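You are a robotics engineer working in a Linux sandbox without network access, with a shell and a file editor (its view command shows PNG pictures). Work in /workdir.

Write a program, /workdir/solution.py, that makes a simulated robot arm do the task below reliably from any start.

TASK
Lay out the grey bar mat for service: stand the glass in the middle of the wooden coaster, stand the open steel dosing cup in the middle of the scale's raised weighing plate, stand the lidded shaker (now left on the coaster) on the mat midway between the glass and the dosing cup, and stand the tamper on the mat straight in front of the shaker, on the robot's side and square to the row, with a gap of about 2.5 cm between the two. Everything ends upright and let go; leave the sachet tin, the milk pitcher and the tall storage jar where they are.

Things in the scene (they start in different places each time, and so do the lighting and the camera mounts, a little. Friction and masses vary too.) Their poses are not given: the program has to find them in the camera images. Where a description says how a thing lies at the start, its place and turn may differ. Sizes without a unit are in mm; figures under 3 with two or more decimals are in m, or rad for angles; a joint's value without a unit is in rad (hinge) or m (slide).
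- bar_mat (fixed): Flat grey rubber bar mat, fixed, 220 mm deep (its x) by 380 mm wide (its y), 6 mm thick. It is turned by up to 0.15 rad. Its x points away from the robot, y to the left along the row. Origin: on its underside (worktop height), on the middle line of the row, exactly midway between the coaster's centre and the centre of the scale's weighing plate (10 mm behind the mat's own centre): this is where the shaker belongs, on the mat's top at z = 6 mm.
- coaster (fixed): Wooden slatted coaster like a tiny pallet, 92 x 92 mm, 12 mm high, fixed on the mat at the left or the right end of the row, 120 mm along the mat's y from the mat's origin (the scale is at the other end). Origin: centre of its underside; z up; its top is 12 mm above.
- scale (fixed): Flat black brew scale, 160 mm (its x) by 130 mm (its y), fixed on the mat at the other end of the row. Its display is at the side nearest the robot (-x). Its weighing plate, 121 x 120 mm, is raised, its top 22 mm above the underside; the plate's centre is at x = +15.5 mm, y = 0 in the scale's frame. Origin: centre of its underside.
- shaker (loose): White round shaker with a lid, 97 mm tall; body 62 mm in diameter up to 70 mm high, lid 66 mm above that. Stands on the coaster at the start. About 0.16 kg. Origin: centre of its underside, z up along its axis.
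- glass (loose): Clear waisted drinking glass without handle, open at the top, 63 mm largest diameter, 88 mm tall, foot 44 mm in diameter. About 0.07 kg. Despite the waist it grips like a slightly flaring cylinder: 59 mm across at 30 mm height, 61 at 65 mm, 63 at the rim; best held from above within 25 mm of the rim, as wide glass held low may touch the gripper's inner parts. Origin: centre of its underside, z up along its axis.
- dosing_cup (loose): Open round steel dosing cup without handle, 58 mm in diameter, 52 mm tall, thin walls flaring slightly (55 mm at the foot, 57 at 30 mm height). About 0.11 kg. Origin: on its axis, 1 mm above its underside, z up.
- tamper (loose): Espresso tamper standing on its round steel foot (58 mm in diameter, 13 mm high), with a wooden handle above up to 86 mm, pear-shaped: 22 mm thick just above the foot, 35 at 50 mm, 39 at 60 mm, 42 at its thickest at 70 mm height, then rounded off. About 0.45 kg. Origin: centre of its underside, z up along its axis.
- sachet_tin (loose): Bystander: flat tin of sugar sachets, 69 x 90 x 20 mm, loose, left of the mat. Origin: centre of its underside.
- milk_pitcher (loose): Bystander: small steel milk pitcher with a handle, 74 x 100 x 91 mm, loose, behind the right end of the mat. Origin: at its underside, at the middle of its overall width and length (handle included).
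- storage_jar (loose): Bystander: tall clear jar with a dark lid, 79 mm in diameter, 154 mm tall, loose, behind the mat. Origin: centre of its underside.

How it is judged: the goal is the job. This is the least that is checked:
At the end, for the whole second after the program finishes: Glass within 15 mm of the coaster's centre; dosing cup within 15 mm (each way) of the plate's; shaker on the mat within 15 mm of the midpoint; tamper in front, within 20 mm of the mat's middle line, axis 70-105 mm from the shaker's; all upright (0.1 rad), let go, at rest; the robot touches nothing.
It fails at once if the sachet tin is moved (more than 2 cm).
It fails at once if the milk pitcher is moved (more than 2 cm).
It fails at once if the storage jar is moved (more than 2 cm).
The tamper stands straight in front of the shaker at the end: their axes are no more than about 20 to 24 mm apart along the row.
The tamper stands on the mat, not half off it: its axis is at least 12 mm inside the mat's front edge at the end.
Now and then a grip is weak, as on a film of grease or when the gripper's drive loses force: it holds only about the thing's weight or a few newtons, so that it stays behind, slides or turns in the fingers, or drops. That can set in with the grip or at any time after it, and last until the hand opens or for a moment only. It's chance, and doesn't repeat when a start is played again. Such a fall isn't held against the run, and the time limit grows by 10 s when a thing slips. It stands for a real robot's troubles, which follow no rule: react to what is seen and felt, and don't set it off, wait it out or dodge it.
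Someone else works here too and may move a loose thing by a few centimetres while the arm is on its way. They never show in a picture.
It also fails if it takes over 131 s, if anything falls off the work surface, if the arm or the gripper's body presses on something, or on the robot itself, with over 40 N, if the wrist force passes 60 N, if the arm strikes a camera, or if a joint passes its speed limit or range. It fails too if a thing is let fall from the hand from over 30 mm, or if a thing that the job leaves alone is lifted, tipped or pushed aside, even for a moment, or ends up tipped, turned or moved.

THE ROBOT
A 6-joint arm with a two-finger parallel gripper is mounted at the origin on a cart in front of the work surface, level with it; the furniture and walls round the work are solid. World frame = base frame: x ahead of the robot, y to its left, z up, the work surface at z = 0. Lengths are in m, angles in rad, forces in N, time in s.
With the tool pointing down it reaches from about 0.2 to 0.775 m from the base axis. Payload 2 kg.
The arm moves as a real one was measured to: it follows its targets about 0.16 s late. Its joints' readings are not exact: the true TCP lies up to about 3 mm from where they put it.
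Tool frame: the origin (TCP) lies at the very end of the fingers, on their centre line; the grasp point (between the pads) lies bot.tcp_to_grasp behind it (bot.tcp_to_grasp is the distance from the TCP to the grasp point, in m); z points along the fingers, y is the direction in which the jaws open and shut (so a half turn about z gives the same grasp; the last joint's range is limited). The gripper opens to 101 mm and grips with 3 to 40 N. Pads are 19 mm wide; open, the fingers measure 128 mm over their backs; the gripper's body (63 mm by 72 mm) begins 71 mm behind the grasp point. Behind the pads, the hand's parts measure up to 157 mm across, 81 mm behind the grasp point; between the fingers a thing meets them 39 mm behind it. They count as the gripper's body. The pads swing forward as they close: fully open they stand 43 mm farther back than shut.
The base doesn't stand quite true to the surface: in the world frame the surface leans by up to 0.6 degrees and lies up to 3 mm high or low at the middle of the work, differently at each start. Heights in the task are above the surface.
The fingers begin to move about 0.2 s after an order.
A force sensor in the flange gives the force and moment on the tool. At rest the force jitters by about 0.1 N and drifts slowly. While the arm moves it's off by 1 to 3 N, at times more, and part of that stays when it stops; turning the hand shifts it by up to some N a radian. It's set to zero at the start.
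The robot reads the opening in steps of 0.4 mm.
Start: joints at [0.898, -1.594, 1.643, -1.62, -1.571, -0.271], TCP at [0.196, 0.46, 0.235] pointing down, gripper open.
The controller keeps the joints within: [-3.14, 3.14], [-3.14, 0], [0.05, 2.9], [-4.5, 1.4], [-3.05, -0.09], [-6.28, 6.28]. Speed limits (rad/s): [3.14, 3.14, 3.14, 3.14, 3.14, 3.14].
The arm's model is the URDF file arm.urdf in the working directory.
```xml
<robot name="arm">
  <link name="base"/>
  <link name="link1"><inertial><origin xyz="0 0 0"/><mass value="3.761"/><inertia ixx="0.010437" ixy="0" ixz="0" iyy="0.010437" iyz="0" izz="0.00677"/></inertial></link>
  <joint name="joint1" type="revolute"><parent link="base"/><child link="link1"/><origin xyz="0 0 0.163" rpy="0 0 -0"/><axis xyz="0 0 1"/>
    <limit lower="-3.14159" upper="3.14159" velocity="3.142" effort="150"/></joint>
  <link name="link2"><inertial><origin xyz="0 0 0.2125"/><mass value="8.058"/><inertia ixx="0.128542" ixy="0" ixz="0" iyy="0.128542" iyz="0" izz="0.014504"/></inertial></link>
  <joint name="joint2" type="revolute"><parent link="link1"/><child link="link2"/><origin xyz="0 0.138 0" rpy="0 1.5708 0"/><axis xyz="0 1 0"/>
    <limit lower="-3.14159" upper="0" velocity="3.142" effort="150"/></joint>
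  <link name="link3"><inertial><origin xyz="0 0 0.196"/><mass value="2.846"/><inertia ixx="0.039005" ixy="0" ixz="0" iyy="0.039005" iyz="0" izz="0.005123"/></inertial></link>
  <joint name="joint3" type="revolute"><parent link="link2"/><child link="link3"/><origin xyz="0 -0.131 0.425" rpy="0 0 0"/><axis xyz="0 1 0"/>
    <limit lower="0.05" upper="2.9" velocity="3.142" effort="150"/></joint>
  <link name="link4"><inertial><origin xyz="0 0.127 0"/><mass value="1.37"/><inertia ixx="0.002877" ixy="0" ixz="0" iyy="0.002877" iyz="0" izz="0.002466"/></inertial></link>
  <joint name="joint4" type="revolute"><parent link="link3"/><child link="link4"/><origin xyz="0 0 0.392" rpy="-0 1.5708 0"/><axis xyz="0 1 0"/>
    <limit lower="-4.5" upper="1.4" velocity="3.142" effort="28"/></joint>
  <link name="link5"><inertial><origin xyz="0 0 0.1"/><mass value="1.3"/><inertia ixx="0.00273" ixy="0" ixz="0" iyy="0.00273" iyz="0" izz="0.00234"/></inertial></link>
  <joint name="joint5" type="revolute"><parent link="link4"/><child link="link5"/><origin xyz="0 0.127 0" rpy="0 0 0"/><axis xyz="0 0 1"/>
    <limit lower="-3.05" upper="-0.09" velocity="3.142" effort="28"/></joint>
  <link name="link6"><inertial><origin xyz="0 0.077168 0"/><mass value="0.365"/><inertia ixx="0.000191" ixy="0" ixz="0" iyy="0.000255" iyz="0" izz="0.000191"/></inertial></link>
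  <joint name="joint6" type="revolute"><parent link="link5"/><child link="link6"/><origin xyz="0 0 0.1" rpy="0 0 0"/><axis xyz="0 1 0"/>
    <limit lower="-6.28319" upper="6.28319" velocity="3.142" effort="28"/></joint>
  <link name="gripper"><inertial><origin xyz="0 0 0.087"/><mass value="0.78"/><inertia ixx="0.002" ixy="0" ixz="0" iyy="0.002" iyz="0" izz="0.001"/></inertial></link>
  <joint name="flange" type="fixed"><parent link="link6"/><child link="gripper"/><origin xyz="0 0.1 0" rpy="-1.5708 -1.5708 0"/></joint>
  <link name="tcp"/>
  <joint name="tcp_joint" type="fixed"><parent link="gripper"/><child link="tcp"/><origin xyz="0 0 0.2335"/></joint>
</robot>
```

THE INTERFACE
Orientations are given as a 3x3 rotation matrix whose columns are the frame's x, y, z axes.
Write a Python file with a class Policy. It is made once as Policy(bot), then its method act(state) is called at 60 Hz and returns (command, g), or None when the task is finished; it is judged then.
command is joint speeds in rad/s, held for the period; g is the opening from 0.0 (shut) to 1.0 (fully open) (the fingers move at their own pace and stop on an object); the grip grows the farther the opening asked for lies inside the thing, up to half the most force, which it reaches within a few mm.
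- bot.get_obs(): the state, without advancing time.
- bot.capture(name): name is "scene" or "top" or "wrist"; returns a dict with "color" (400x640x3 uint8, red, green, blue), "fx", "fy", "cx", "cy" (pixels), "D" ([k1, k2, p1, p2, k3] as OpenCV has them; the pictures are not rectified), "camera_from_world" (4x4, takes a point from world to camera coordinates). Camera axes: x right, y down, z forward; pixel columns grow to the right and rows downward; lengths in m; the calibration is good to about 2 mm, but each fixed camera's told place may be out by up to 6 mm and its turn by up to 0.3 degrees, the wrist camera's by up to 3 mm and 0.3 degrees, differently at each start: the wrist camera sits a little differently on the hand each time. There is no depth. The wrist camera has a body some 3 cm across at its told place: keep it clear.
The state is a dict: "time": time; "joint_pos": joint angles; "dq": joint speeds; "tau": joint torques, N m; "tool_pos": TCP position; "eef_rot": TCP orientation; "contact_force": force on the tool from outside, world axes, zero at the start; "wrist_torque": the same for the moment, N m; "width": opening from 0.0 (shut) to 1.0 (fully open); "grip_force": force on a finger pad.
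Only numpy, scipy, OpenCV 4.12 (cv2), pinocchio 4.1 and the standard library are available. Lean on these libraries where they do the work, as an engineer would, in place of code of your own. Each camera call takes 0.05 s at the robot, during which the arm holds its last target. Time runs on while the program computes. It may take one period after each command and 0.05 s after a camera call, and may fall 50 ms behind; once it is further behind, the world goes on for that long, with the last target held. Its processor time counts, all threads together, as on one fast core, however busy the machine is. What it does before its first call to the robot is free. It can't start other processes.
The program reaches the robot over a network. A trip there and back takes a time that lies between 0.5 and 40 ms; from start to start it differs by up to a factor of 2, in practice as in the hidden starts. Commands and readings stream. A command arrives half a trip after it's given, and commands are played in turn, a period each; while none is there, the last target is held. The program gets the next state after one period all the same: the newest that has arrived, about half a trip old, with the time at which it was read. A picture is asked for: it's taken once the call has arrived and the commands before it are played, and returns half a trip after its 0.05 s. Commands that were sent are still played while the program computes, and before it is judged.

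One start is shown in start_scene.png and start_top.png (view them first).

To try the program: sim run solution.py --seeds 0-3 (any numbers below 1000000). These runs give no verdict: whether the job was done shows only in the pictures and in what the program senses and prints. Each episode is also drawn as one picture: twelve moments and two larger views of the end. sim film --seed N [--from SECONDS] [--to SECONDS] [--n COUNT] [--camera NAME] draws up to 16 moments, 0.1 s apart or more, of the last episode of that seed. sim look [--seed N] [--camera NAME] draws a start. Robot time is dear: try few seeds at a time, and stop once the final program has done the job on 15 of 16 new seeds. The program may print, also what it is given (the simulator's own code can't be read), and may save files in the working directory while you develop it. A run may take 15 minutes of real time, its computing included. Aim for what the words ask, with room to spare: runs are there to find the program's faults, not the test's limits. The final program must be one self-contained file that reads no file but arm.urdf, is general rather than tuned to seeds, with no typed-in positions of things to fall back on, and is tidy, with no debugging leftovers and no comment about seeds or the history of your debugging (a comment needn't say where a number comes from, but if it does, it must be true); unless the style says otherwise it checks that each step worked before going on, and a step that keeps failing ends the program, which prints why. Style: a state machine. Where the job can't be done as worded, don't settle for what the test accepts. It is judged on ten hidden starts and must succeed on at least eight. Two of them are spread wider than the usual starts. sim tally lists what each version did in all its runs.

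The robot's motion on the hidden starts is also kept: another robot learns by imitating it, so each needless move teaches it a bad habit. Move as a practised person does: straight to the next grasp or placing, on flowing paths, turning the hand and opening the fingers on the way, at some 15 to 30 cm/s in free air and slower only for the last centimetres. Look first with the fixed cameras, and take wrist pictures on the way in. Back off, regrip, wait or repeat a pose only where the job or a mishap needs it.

View /workdir/start_scene.png

View /workdir/start_top.png

```bash
cd /workdir; ls -la; sim --help; sim run --help; sim look --help; sim film --help; nproc; python3 -V; pip list 2>/dev/null
```

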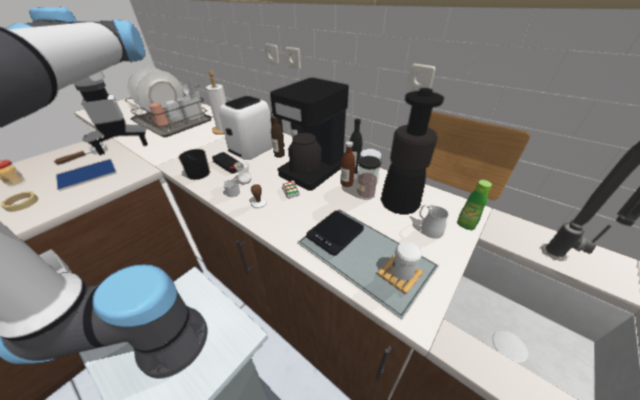

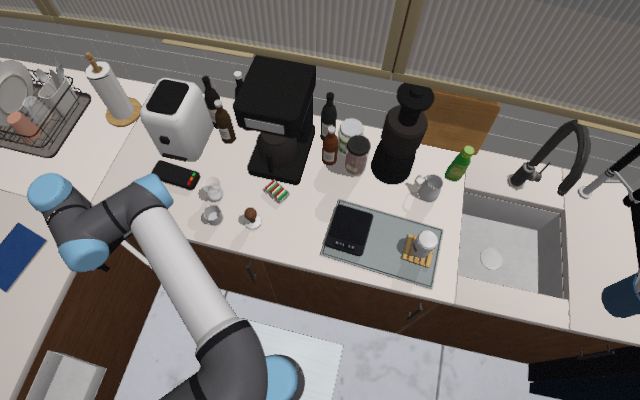

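```text
total 652
drwxr-xr-x  3 agent agent   4096 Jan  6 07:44 .
drwxr-xr-x 23 root  root    4096 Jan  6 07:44 ..
-rw-r--r--  1 agent agent   2854 Jan  1  1970 arm.urdf
drwxr-xr-x  2 agent agent   4096 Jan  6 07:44 pics
-rw-r--r--  1 agent agent 285038 Jan  1  1970 start_scene.png
-rw-r--r--  1 agent agent 361545 Jan  1  1970 start_top.png
usage: sim [-h] {run,look,film,tally} ...

positional arguments:
  {run,look,film,tally}

options:
  -h, --help            show this help message and exit
usage: sim run [-h] [--seeds SEEDS] [--film] program

positional arguments:
  program

options:
  -h, --help     show this help message and exit
  --seeds SEEDS
  --film
usage: sim look [-h] [--seed SEED] [--camera CAMERA]

options:
  -h, --help       show this help message and exit
  --seed SEED
  --camera CAMERA
usage: sim film [-h] [--seed SEED] [--from START] [--to STOP] [--n N]
                [--camera CAMERA]

options:
  -h, --help       show this help message and exit
  --seed SEED
  --from START
  --to STOP
  --n N
  --camera CAMERA
4
Python 3.13.15
```

```bash
cd /workdir; for s in 0 1 2 3; do sim look --seed $s; done; sim look --seed 0 --camera wrist; sim look --seed 0 --camera top; ls pics; sim tally; python3 -c "import cv2,scipy,pinocchio,numpy;print(cv2.__version__,scipy.__version__,numpy.__version__)"; python3 -c "import matplotlib"; python3 -c "import mujoco"
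```

```text
picture: /workdir/pics/look_1.png
picture: /workdir/pics/look_2.png
picture: /workdir/pics/look_3.png
picture: /workdir/pics/look_4.png
picture: /workdir/pics/look_5.png
picture: /workdir/pics/look_6.png
look_1.png
look_2.png
look_3.png
look_4.png
look_5.png
look_6.png
no runs yet
4.12.0 1.16.1 2.3.5
Traceback (most recent call last):
  File "<string>", line 1, in <module>
    import matplotlib
ModuleNotFoundError: No module named 'matplotlib'
```

View /workdir/pics/look_1.png

View /workdir/pics/look_2.png

View /workdir/pics/look_5.png

View /workdir/pics/look_6.png

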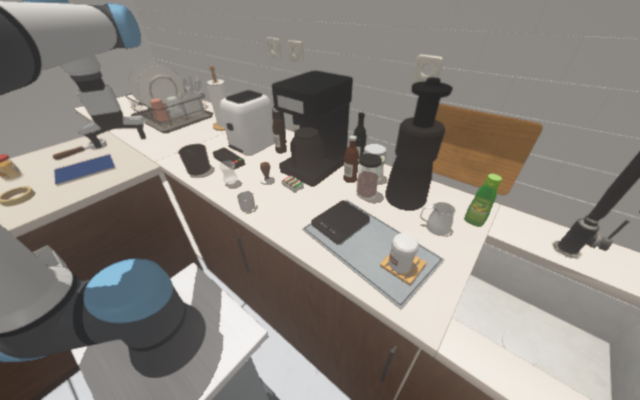

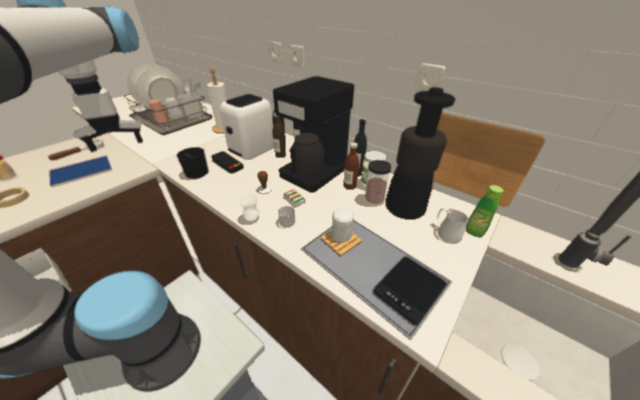

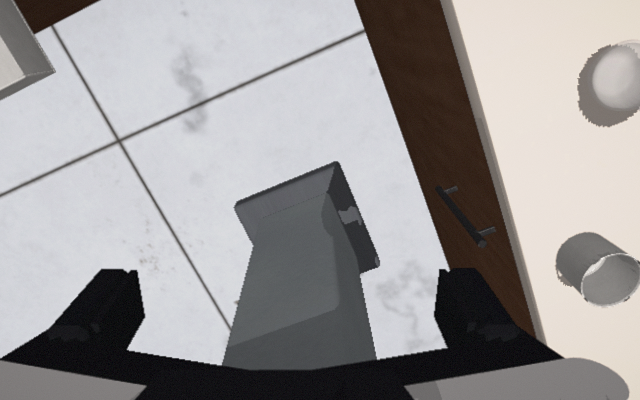

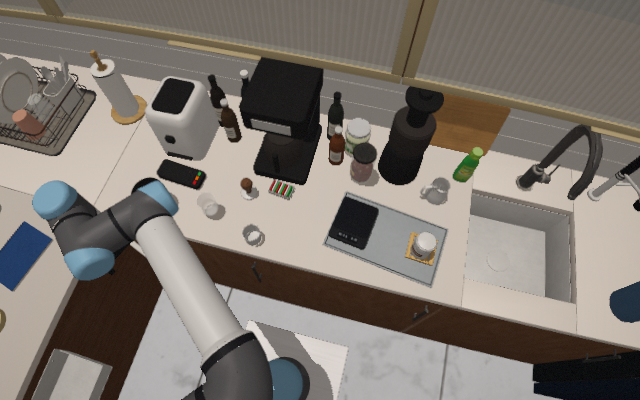

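```bash
cd /workdir; mkdir -p dev data; cat > dev/grab.py <<'E'
import pickle, time, os, numpy as np
class Policy:
    def __init__(s,bot):
        s.bot=bot
    def act(s,st):
        d={n:s.bot.capture(n) for n in("scene","top","wrist")}
        d['st']=st
        np.set_printoptions(precision=4,suppress=True)
        print(s.bot.tcp_to_grasp, [a for a in dir(s.bot) if a[0]!='_'])
        for n in("scene","top","wrist"):
            c=d[n]; print(n,{k:v for k,v in c.items() if k not in('color','camera_from_world')}); print(np.linalg.inv(c['camera_from_world']))
        print(st)
        pickle.dump(d,open('data/start_%d.pkl'%time.time_ns(),'wb'))
        return None
E
time sim run dev/grab.py --seeds 0-1; ls data pics
```

```text
seed 0: ran (1.48 s)
  peaks (forces smoothed over 0.04 s; joint_speed as a share of its limit): {'wrist_N': 0.02, 'joint_speed': 0.0}
  printed:
    0.015 ['MotionError', 'capture', 'get_obs', 'tcp_to_grasp']
    scene {'fx': 265.408964324082, 'fy': 265.408964324082, 'cx': 316.53529429102196, 'cy': 196.53262692890996, 'D': array([0.0134, 0.    , 0.    , 0.    , 0.    ])}
    [[ 0.6284 -0.4971  0.5983  0.0036]
     [-0.7772 -0.3705  0.5086 -0.4493]
     [-0.0312 -0.7847 -0.6191  0.6306]
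     [ 0.      0.      0.      1.    ]]
    top {'fx': 383.92395828916716, 'fy': 383.92395828916716, 'cx': 314.4979456393702, 'cy': 195.97467189626929, 'D': array([-0.0825,  0.    ,  0.    ,  0.    ,  0.    ])}
    [[ 0.2484 -0.8685  0.4289  0.0322]
     [-0.9687 -0.2213  0.1129 -0.0885]
     [-0.0031 -0.4435 -0.8963  1.2265]
     [ 0.      0.      0.      1.    ]]
    wrist {'fx': 441.61591770508574, 'fy': 441.61591770508574, 'cx': 311.74987576309667, 'cy': 203.6191888815381, 'D': array([-0.0334,  0.    ,  0.    ,  0.    ,  0.    ])}
    [[ 0.9207 -0.3633 -0.1426  0.2352]
     [-0.3903 -0.8573 -0.3358  0.5327]
     [-0.0003  0.3649 -0.9311  0.4099]
     [ 0.      0.      0.      1.    ]]
    {'time': 0.0, 'joint_pos': array([ 0.8977, -1.5939,  1.6434, -1.6203, -1.5708, -0.2713]), 'dq': array([ 0.0007, -0.0004, -0.0013, -0.0006, -0.0016, -0.0002]), 'tau': array([ -0.0019, -21.6199, -22.5039,  -2.4091,  -0.0028,   0.0061]), 'tool_pos': array([0.1955, 0.4602, 0.235 ]), 'eef_rot': array([[ 0.3911,  0.9204, -0.    ],
           [ 0.9204, -0.3911, -0.    ],
           [-0.    ,  0.    , -1.    ]]), 'contact_force': array([0., 0., 0.]), 'wrist_torque': array([-0.0001, -0.0012,  0.0008]), 'grip_force': 0.0, 'width': 1.0017857142857143}
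seed 1: ran (1.48 s)
  peaks (forces smoothed over 0.04 s; joint_speed as a share of its limit): {'wrist_N': 0.04, 'joint_speed': 0.0}
  printed:
    0.015 ['MotionError', 'capture', 'get_obs', 'tcp_to_grasp']
    scene {'fx': 265.408964324082, 'fy': 265.408964324082, 'cx': 316.53529429102196, 'cy': 196.53262692890996, 'D': array([0.0134, 0.    , 0.    , 0.    , 0.    ])}
    [[ 0.6357 -0.4834  0.6018  0.025 ]
     [-0.7719 -0.3896  0.5024 -0.427 ]
     [-0.0084 -0.7839 -0.6208  0.6381]
     [ 0.      0.      0.      1.    ]]
    top {'fx': 383.92395828916716, 'fy': 383.92395828916716, 'cx': 314.4979456393702, 'cy': 195.97467189626929, 'D': array([-0.0825,  0.    ,  0.    ,  0.    ,  0.    ])}
    [[ 0.2235 -0.8886  0.4005  0.0419]
     [-0.9746 -0.1982  0.1042 -0.0917]
     [-0.0132 -0.4136 -0.9104  1.2244]
     [ 0.      0.      0.      1.    ]]
    wrist {'fx': 441.61591770508574, 'fy': 441.61591770508574, 'cx': 311.74987576309667, 'cy': 203.6191888815381, 'D': array([-0.0334,  0.    ,  0.    ,  0.    ,  0.    ])}
    [[ 0.9207 -0.3633 -0.1426  0.2352]
     [-0.3903 -0.8573 -0.3358  0.5327]
     [-0.0003  0.3649 -0.9311  0.4099]
     [ 0.      0.      0.      1.    ]]
    {'time': 0.0, 'joint_pos': array([ 0.8977, -1.5939,  1.6434, -1.6203, -1.5708, -0.2713]), 'dq': array([-0.0002,  0.0002, -0.0012, -0.0002,  0.0018,  0.0012]), 'tau': array([ -0.2121, -21.2275, -22.5223,  -2.4237,   0.0099,   0.0144]), 'tool_pos': array([0.1955, 0.4602, 0.235 ]), 'eef_rot': array([[ 0.3911,  0.9204,  0.    ],
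           [ 0.9204, -0.3911,  0.    ],
           [ 0.    ,  0.    , -1.    ]]), 'contact_force': array([0., 0., 0.]), 'wrist_torque': array([0.0144, 0.0096, 0.0054]), 'grip_force': 0.0, 'width': 1.0017857142857143}
2 run
data:
start_1799221553016295949.pkl
start_1799221553136994487.pkl

pics:
look_1.png
look_2.png
look_3.png
look_4.png
look_5.png
look_6.png

real	0m4.464s
user	0m0.036s
sys	0m0.004s
```

```bash
cd /workdir; sed -i '/print/d' dev/grab.py; sed -i '/c=d\[n\]/d;/for n in("scene","top","wrist"):$/d' dev/grab.py; cat dev/grab.py; sim run dev/grab.py --seeds 2-23 | grep -c ran; i=0; for f in $(ls data/start_*|sort); do mv $f data/s$i.pkl; i=$((i+1)); done; ls data
cat > dev/ortho.py <<'E'
import pickle,numpy as np,cv2,sys
def proj(c,P):
    T=c['camera_from_world'];p=P@T[:3,:3].T+T[:3,3]
    x=p[...,:2]/p[...,2:];r=(x**2).sum(-1,keepdims=True);x=x*(1+c['D'][0]*r)
    return x*[c['fx'],c['fy']]+[c['cx'],c['cy']]
def ortho(c,z=0,x0=.25,x1=.85,y0=-.5,y1=.65,res=.002):
    X,Y=np.meshgrid(np.arange(x1,x0,-res),np.arange(y1,y0,-res),indexing='ij')
    uv=proj(c,np.dstack([X,Y,X*0+z])).astype('f')
    return cv2.remap(c['color'],uv[...,0],uv[...,1],cv2.INTER_CUBIC)
if __name__=='__main__':
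  for k in range(2):
    ims=[]
    for s in range(12*k,12*k+12):
        d=pickle.load(open(f'data/s{s}.pkl','rb'));im=ortho(d['top']).copy()
        for x in np.arange(.3,.85,.1): cv2.putText(im,'%.1f'%x,(0,int((.85-x)/.002)),0,.35,(255,0,0))
        for y in np.arange(-.4,.65,.1): cv2.putText(im,'|%.1f'%y,(int((.65-y)/.002),295),0,.35,(255,0,0))
        ims.append(im)
    cv2.imwrite(f'pics/o{k}.png',np.vstack([np.hstack(ims[i:i+3]) for i in range(0,12,3)])[...,::-1])
E
python3 dev/ortho.py
```

View /workdir/pics/o0.png

View /workdir/pics/o1.png

```text
import pickle, time, os, numpy as np
class Policy:
    def __init__(s,bot):
        s.bot=bot
    def act(s,st):
        d={n:s.bot.capture(n) for n in("scene","top","wrist")}
        d['st']=st
        pickle.dump(d,open('data/start_%d.pkl'%time.time_ns(),'wb'))
        return None
22
s0.pkl
s1.pkl
s10.pkl
s11.pkl
s12.pkl
s13.pkl
s14.pkl
s15.pkl
s16.pkl
s17.pkl
s18.pkl
s19.pkl
s2.pkl
s20.pkl
s21.pkl
s22.pkl
s23.pkl
s3.pkl
s4.pkl
s5.pkl
s6.pkl
s7.pkl
s8.pkl
s9.pkl
```

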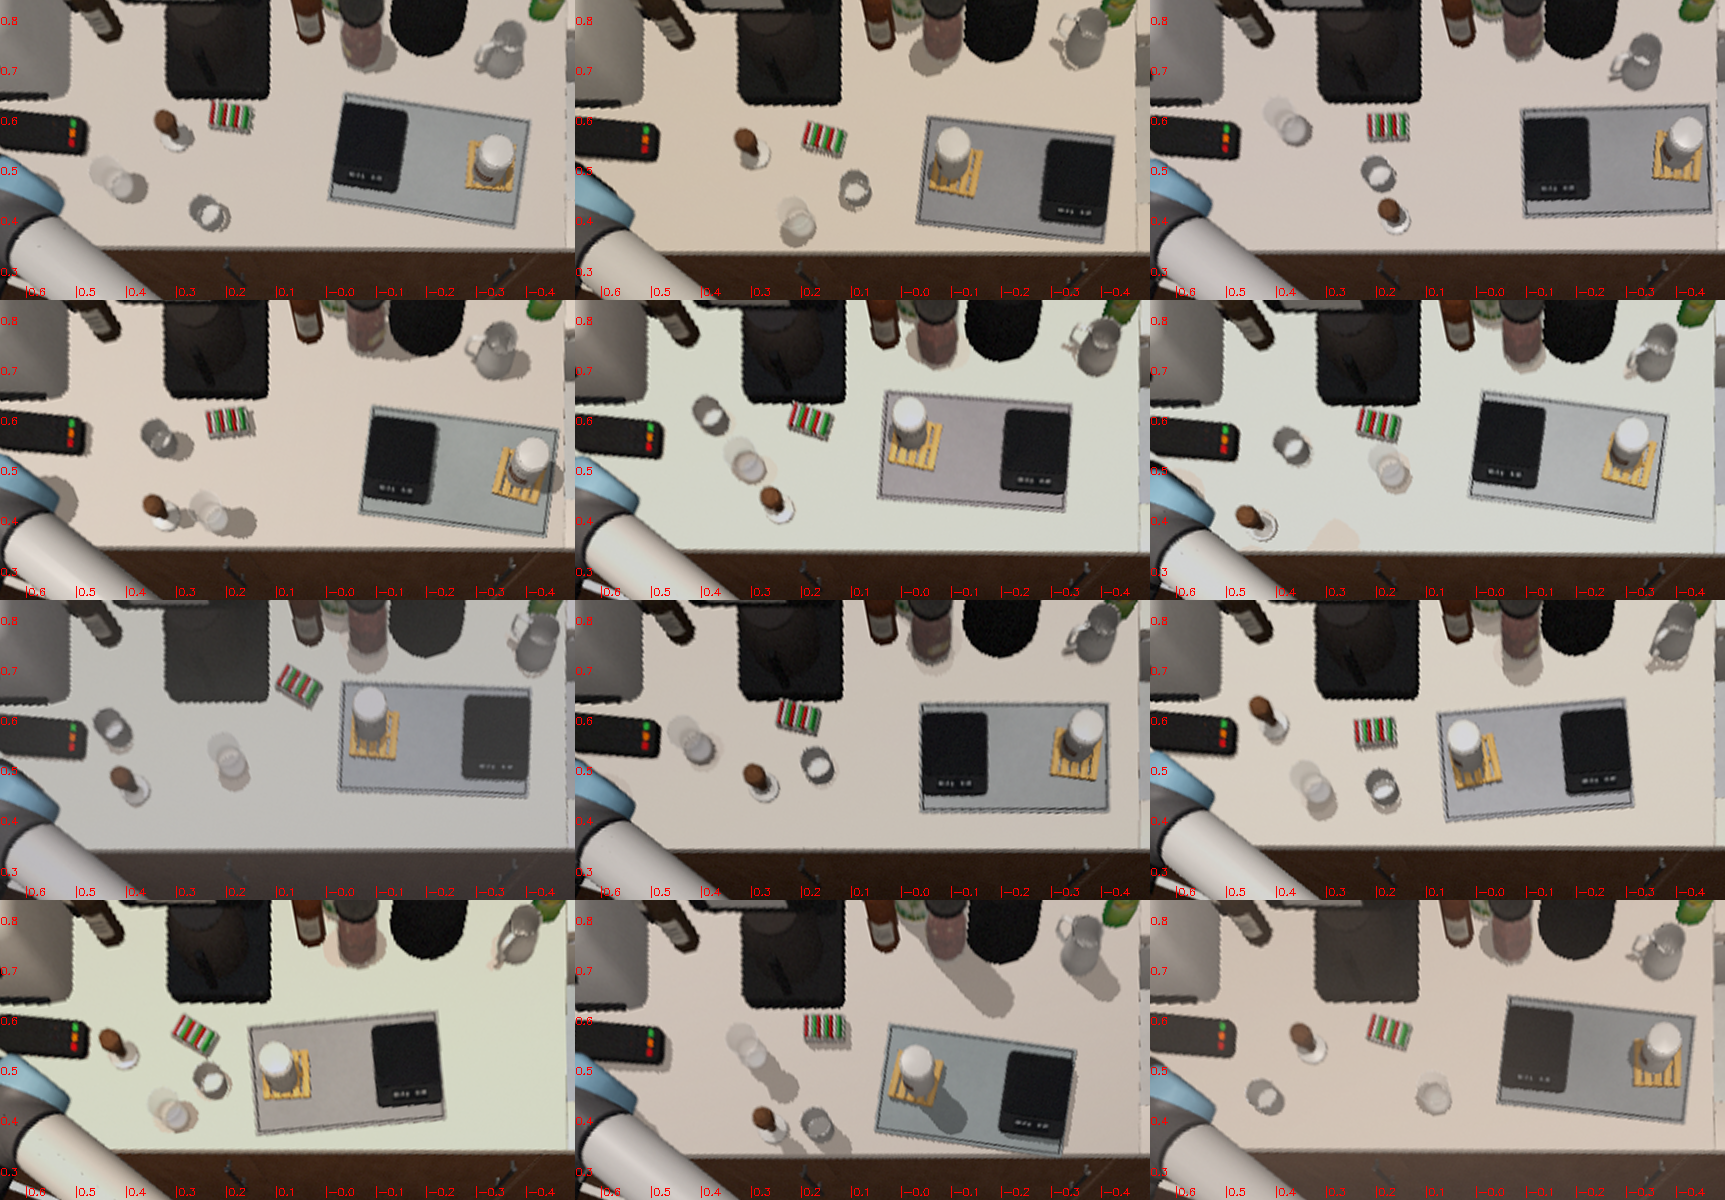

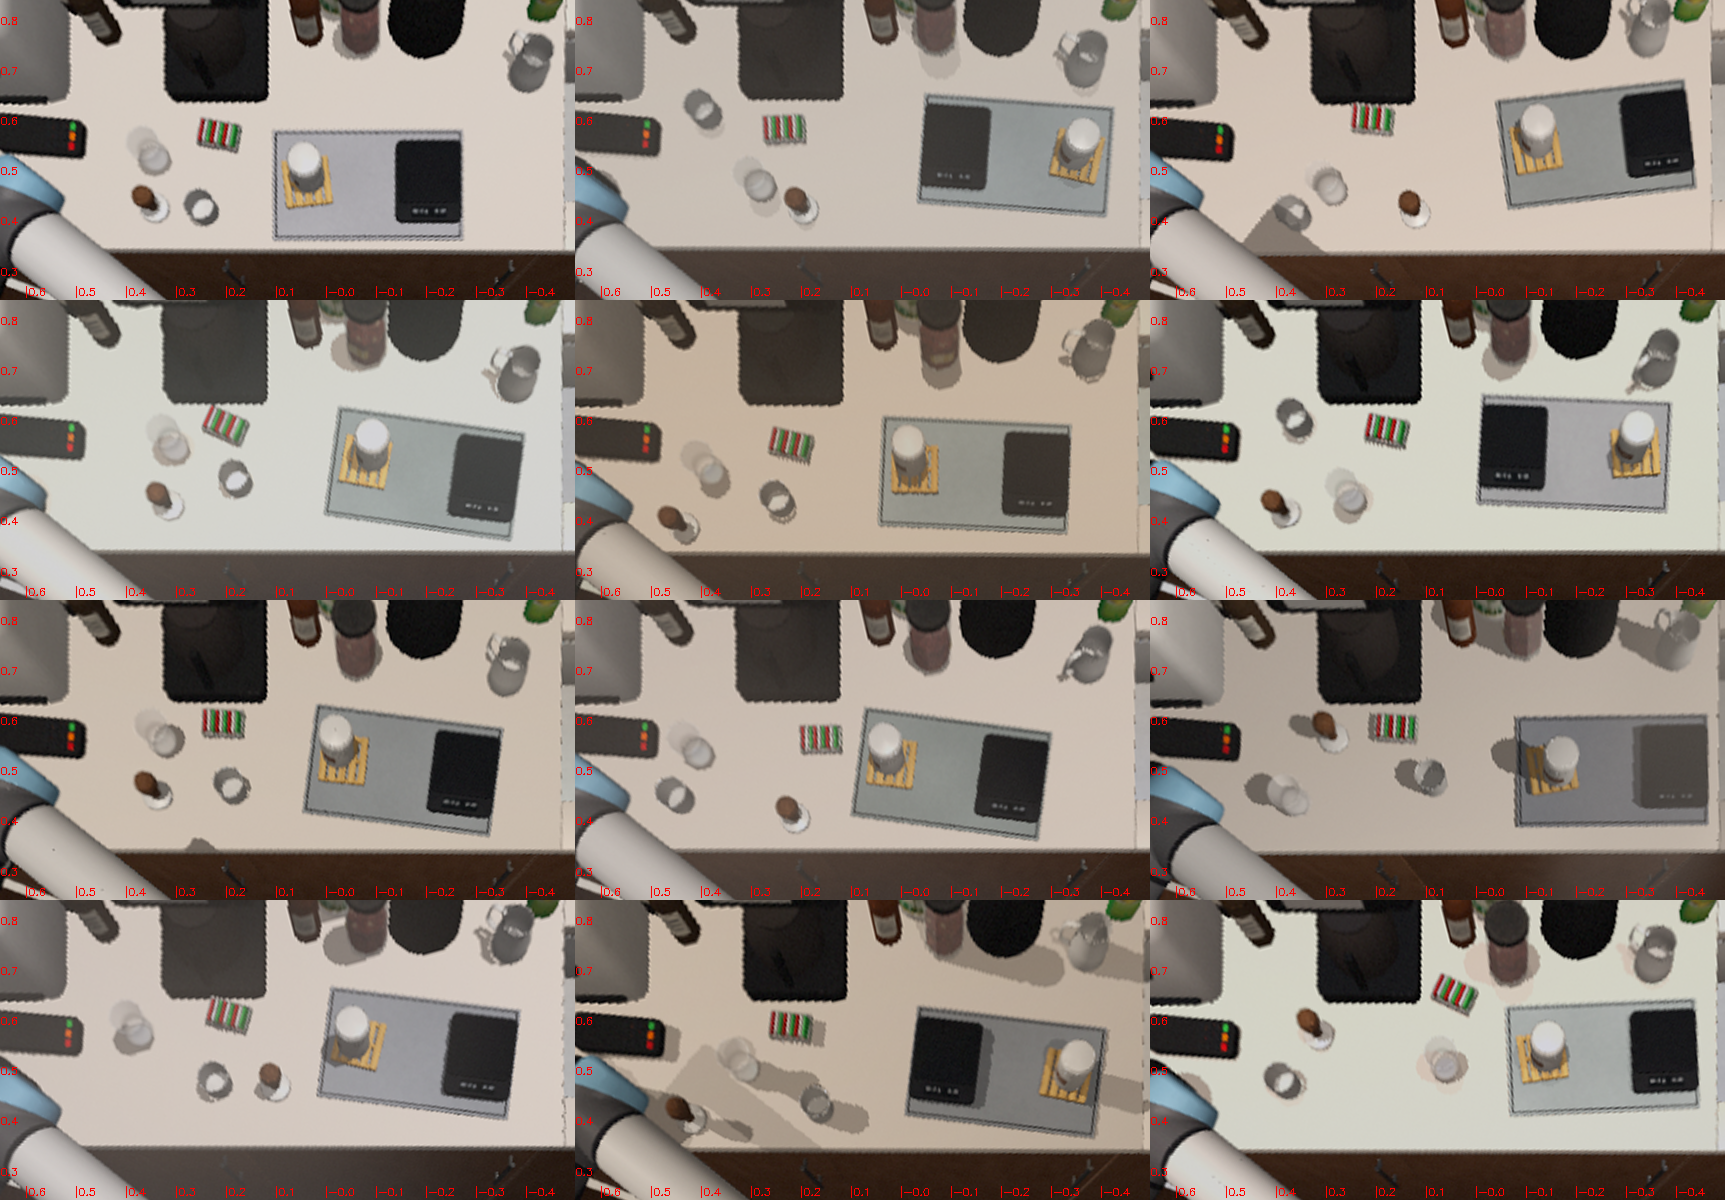

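```bash
cd /workdir; cat > dev/survey.py <<'E'
import pickle, time, numpy as np, pinocchio as pin
M=pin.buildModelFromUrdf('arm.urdf');D=M.createData();F=M.getFrameId('tcp')
def rot(yaw):
    c,s=np.cos(yaw),np.sin(yaw);return np.array([[c,s,0],[s,-c,0],[0,0,-1.]])
def ik(q,p):
    q=q.copy()
    for _ in range(3):
        J=pin.computeFrameJacobian(M,D,q,F,pin.LOCAL_WORLD_ALIGNED);pin.framesForwardKinematics(M,D,q);T=D.oMf[F]
        q+=np.linalg.solve(J,np.r_[p[:3]-T.translation,pin.log3(rot(p[3])@T.rotation.T)])
    return q
class Policy:
    def __init__(s,bot):
        s.bot=bot;s.g=s.run();s.log=[];s.pics=[]
    def act(s,st):
        s.st=st
        r=next(s.g,None)
        if r is not None: s.log.append((st,s.q.copy(),s.p.copy(),r[1]))
        return r
    def cap(s,n,tag):
        c=s.bot.capture(n);c['tag']=tag;c['name']=n;c['before']=s.st;c['after']=s.bot.get_obs();s.pics.append(c)
    def go(s,p,T,g=1.,every=0):
        a=s.p.copy();n=int(T*60)
        for i in range(1,n+1):
            u=i/n;s.p=a+(np.array(p)-a)*(u**3*(10-15*u+6*u*u));q=ik(s.q,s.p);v=(q-s.q)*60;s.q=q
            yield v,g
            if every and i%every==0: s.cap('wrist','mov')
    def run(s):
        s.q=s.st['joint_pos'].copy();R=s.st['eef_rot'];s.p=np.r_[s.st['tool_pos'],np.arctan2(R[1,0],R[0,0])]
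        s.cap('top','t0');s.cap('scene','t0')
        for p,T in(([.48,.36,.2,np.pi],2.5),([.48,.2,.2,np.pi],1.5),([.52,-.08,.2,np.pi],2),([.52,-.28,.2,np.pi],1.5)):
            yield from s.go(p,T,every=30);yield from s.go(p,.5);s.cap('wrist','still')
        for g in(.85,.7,.6,.4,0.):
            yield from s.go(p,.9,g);s.cap('wrist','g')
        s.cap('top','t1');s.cap('scene','t1')
        pickle.dump((s.log,s.pics),open('data/survey_%d.pkl'%time.time_ns(),'wb'))
E
sim run dev/survey.py --seeds 3; sim run dev/survey.py --seeds 22; set -- 3 22; for f in $(ls data/survey_*|sort); do mv $f data/v$1.pkl; shift; done; ls pics
cat > dev/v.py <<'E'
import pickle,numpy as np,cv2
for s in (3,22):
    log,pics=pickle.load(open(f'data/v{s}.pkl','rb'))
    ims=[p['color'] for p in pics if p['tag']=='still']+[p['color'] for p in pics if p['tag']=='mov'][2:4]
    cv2.imwrite(f'pics/v{s}.png',np.vstack([np.hstack(ims[i:i+2]) for i in range(0,6,2)])[...,::-1])
E
python3 dev/v.py
```

View /workdir/pics/v3.png

View /workdir/pics/v22.png

```text
seed 3: ran (17.14 s, 0.06 s of it while the program computed)
  peaks (forces smoothed over 0.04 s; joint_speed as a share of its limit): {'wrist_N': 1.39, 'joint_speed': 0.57}; upsets: ['glass was moved 25 mm at 1.9 s']
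seed 3 drawn, picture: /workdir/pics/film_25_3.png
1 run
seed 22: ran (17.03 s)
  peaks (forces smoothed over 0.04 s; joint_speed as a share of its limit): {'wrist_N': 1.39, 'joint_speed': 0.57}
seed 22 drawn, picture: /workdir/pics/film_26_22.png
1 run
film_25_3.png
film_26_22.png
look_1.png
look_2.png
look_3.png
look_4.png
look_5.png
look_6.png
o0.png
o1.png
```

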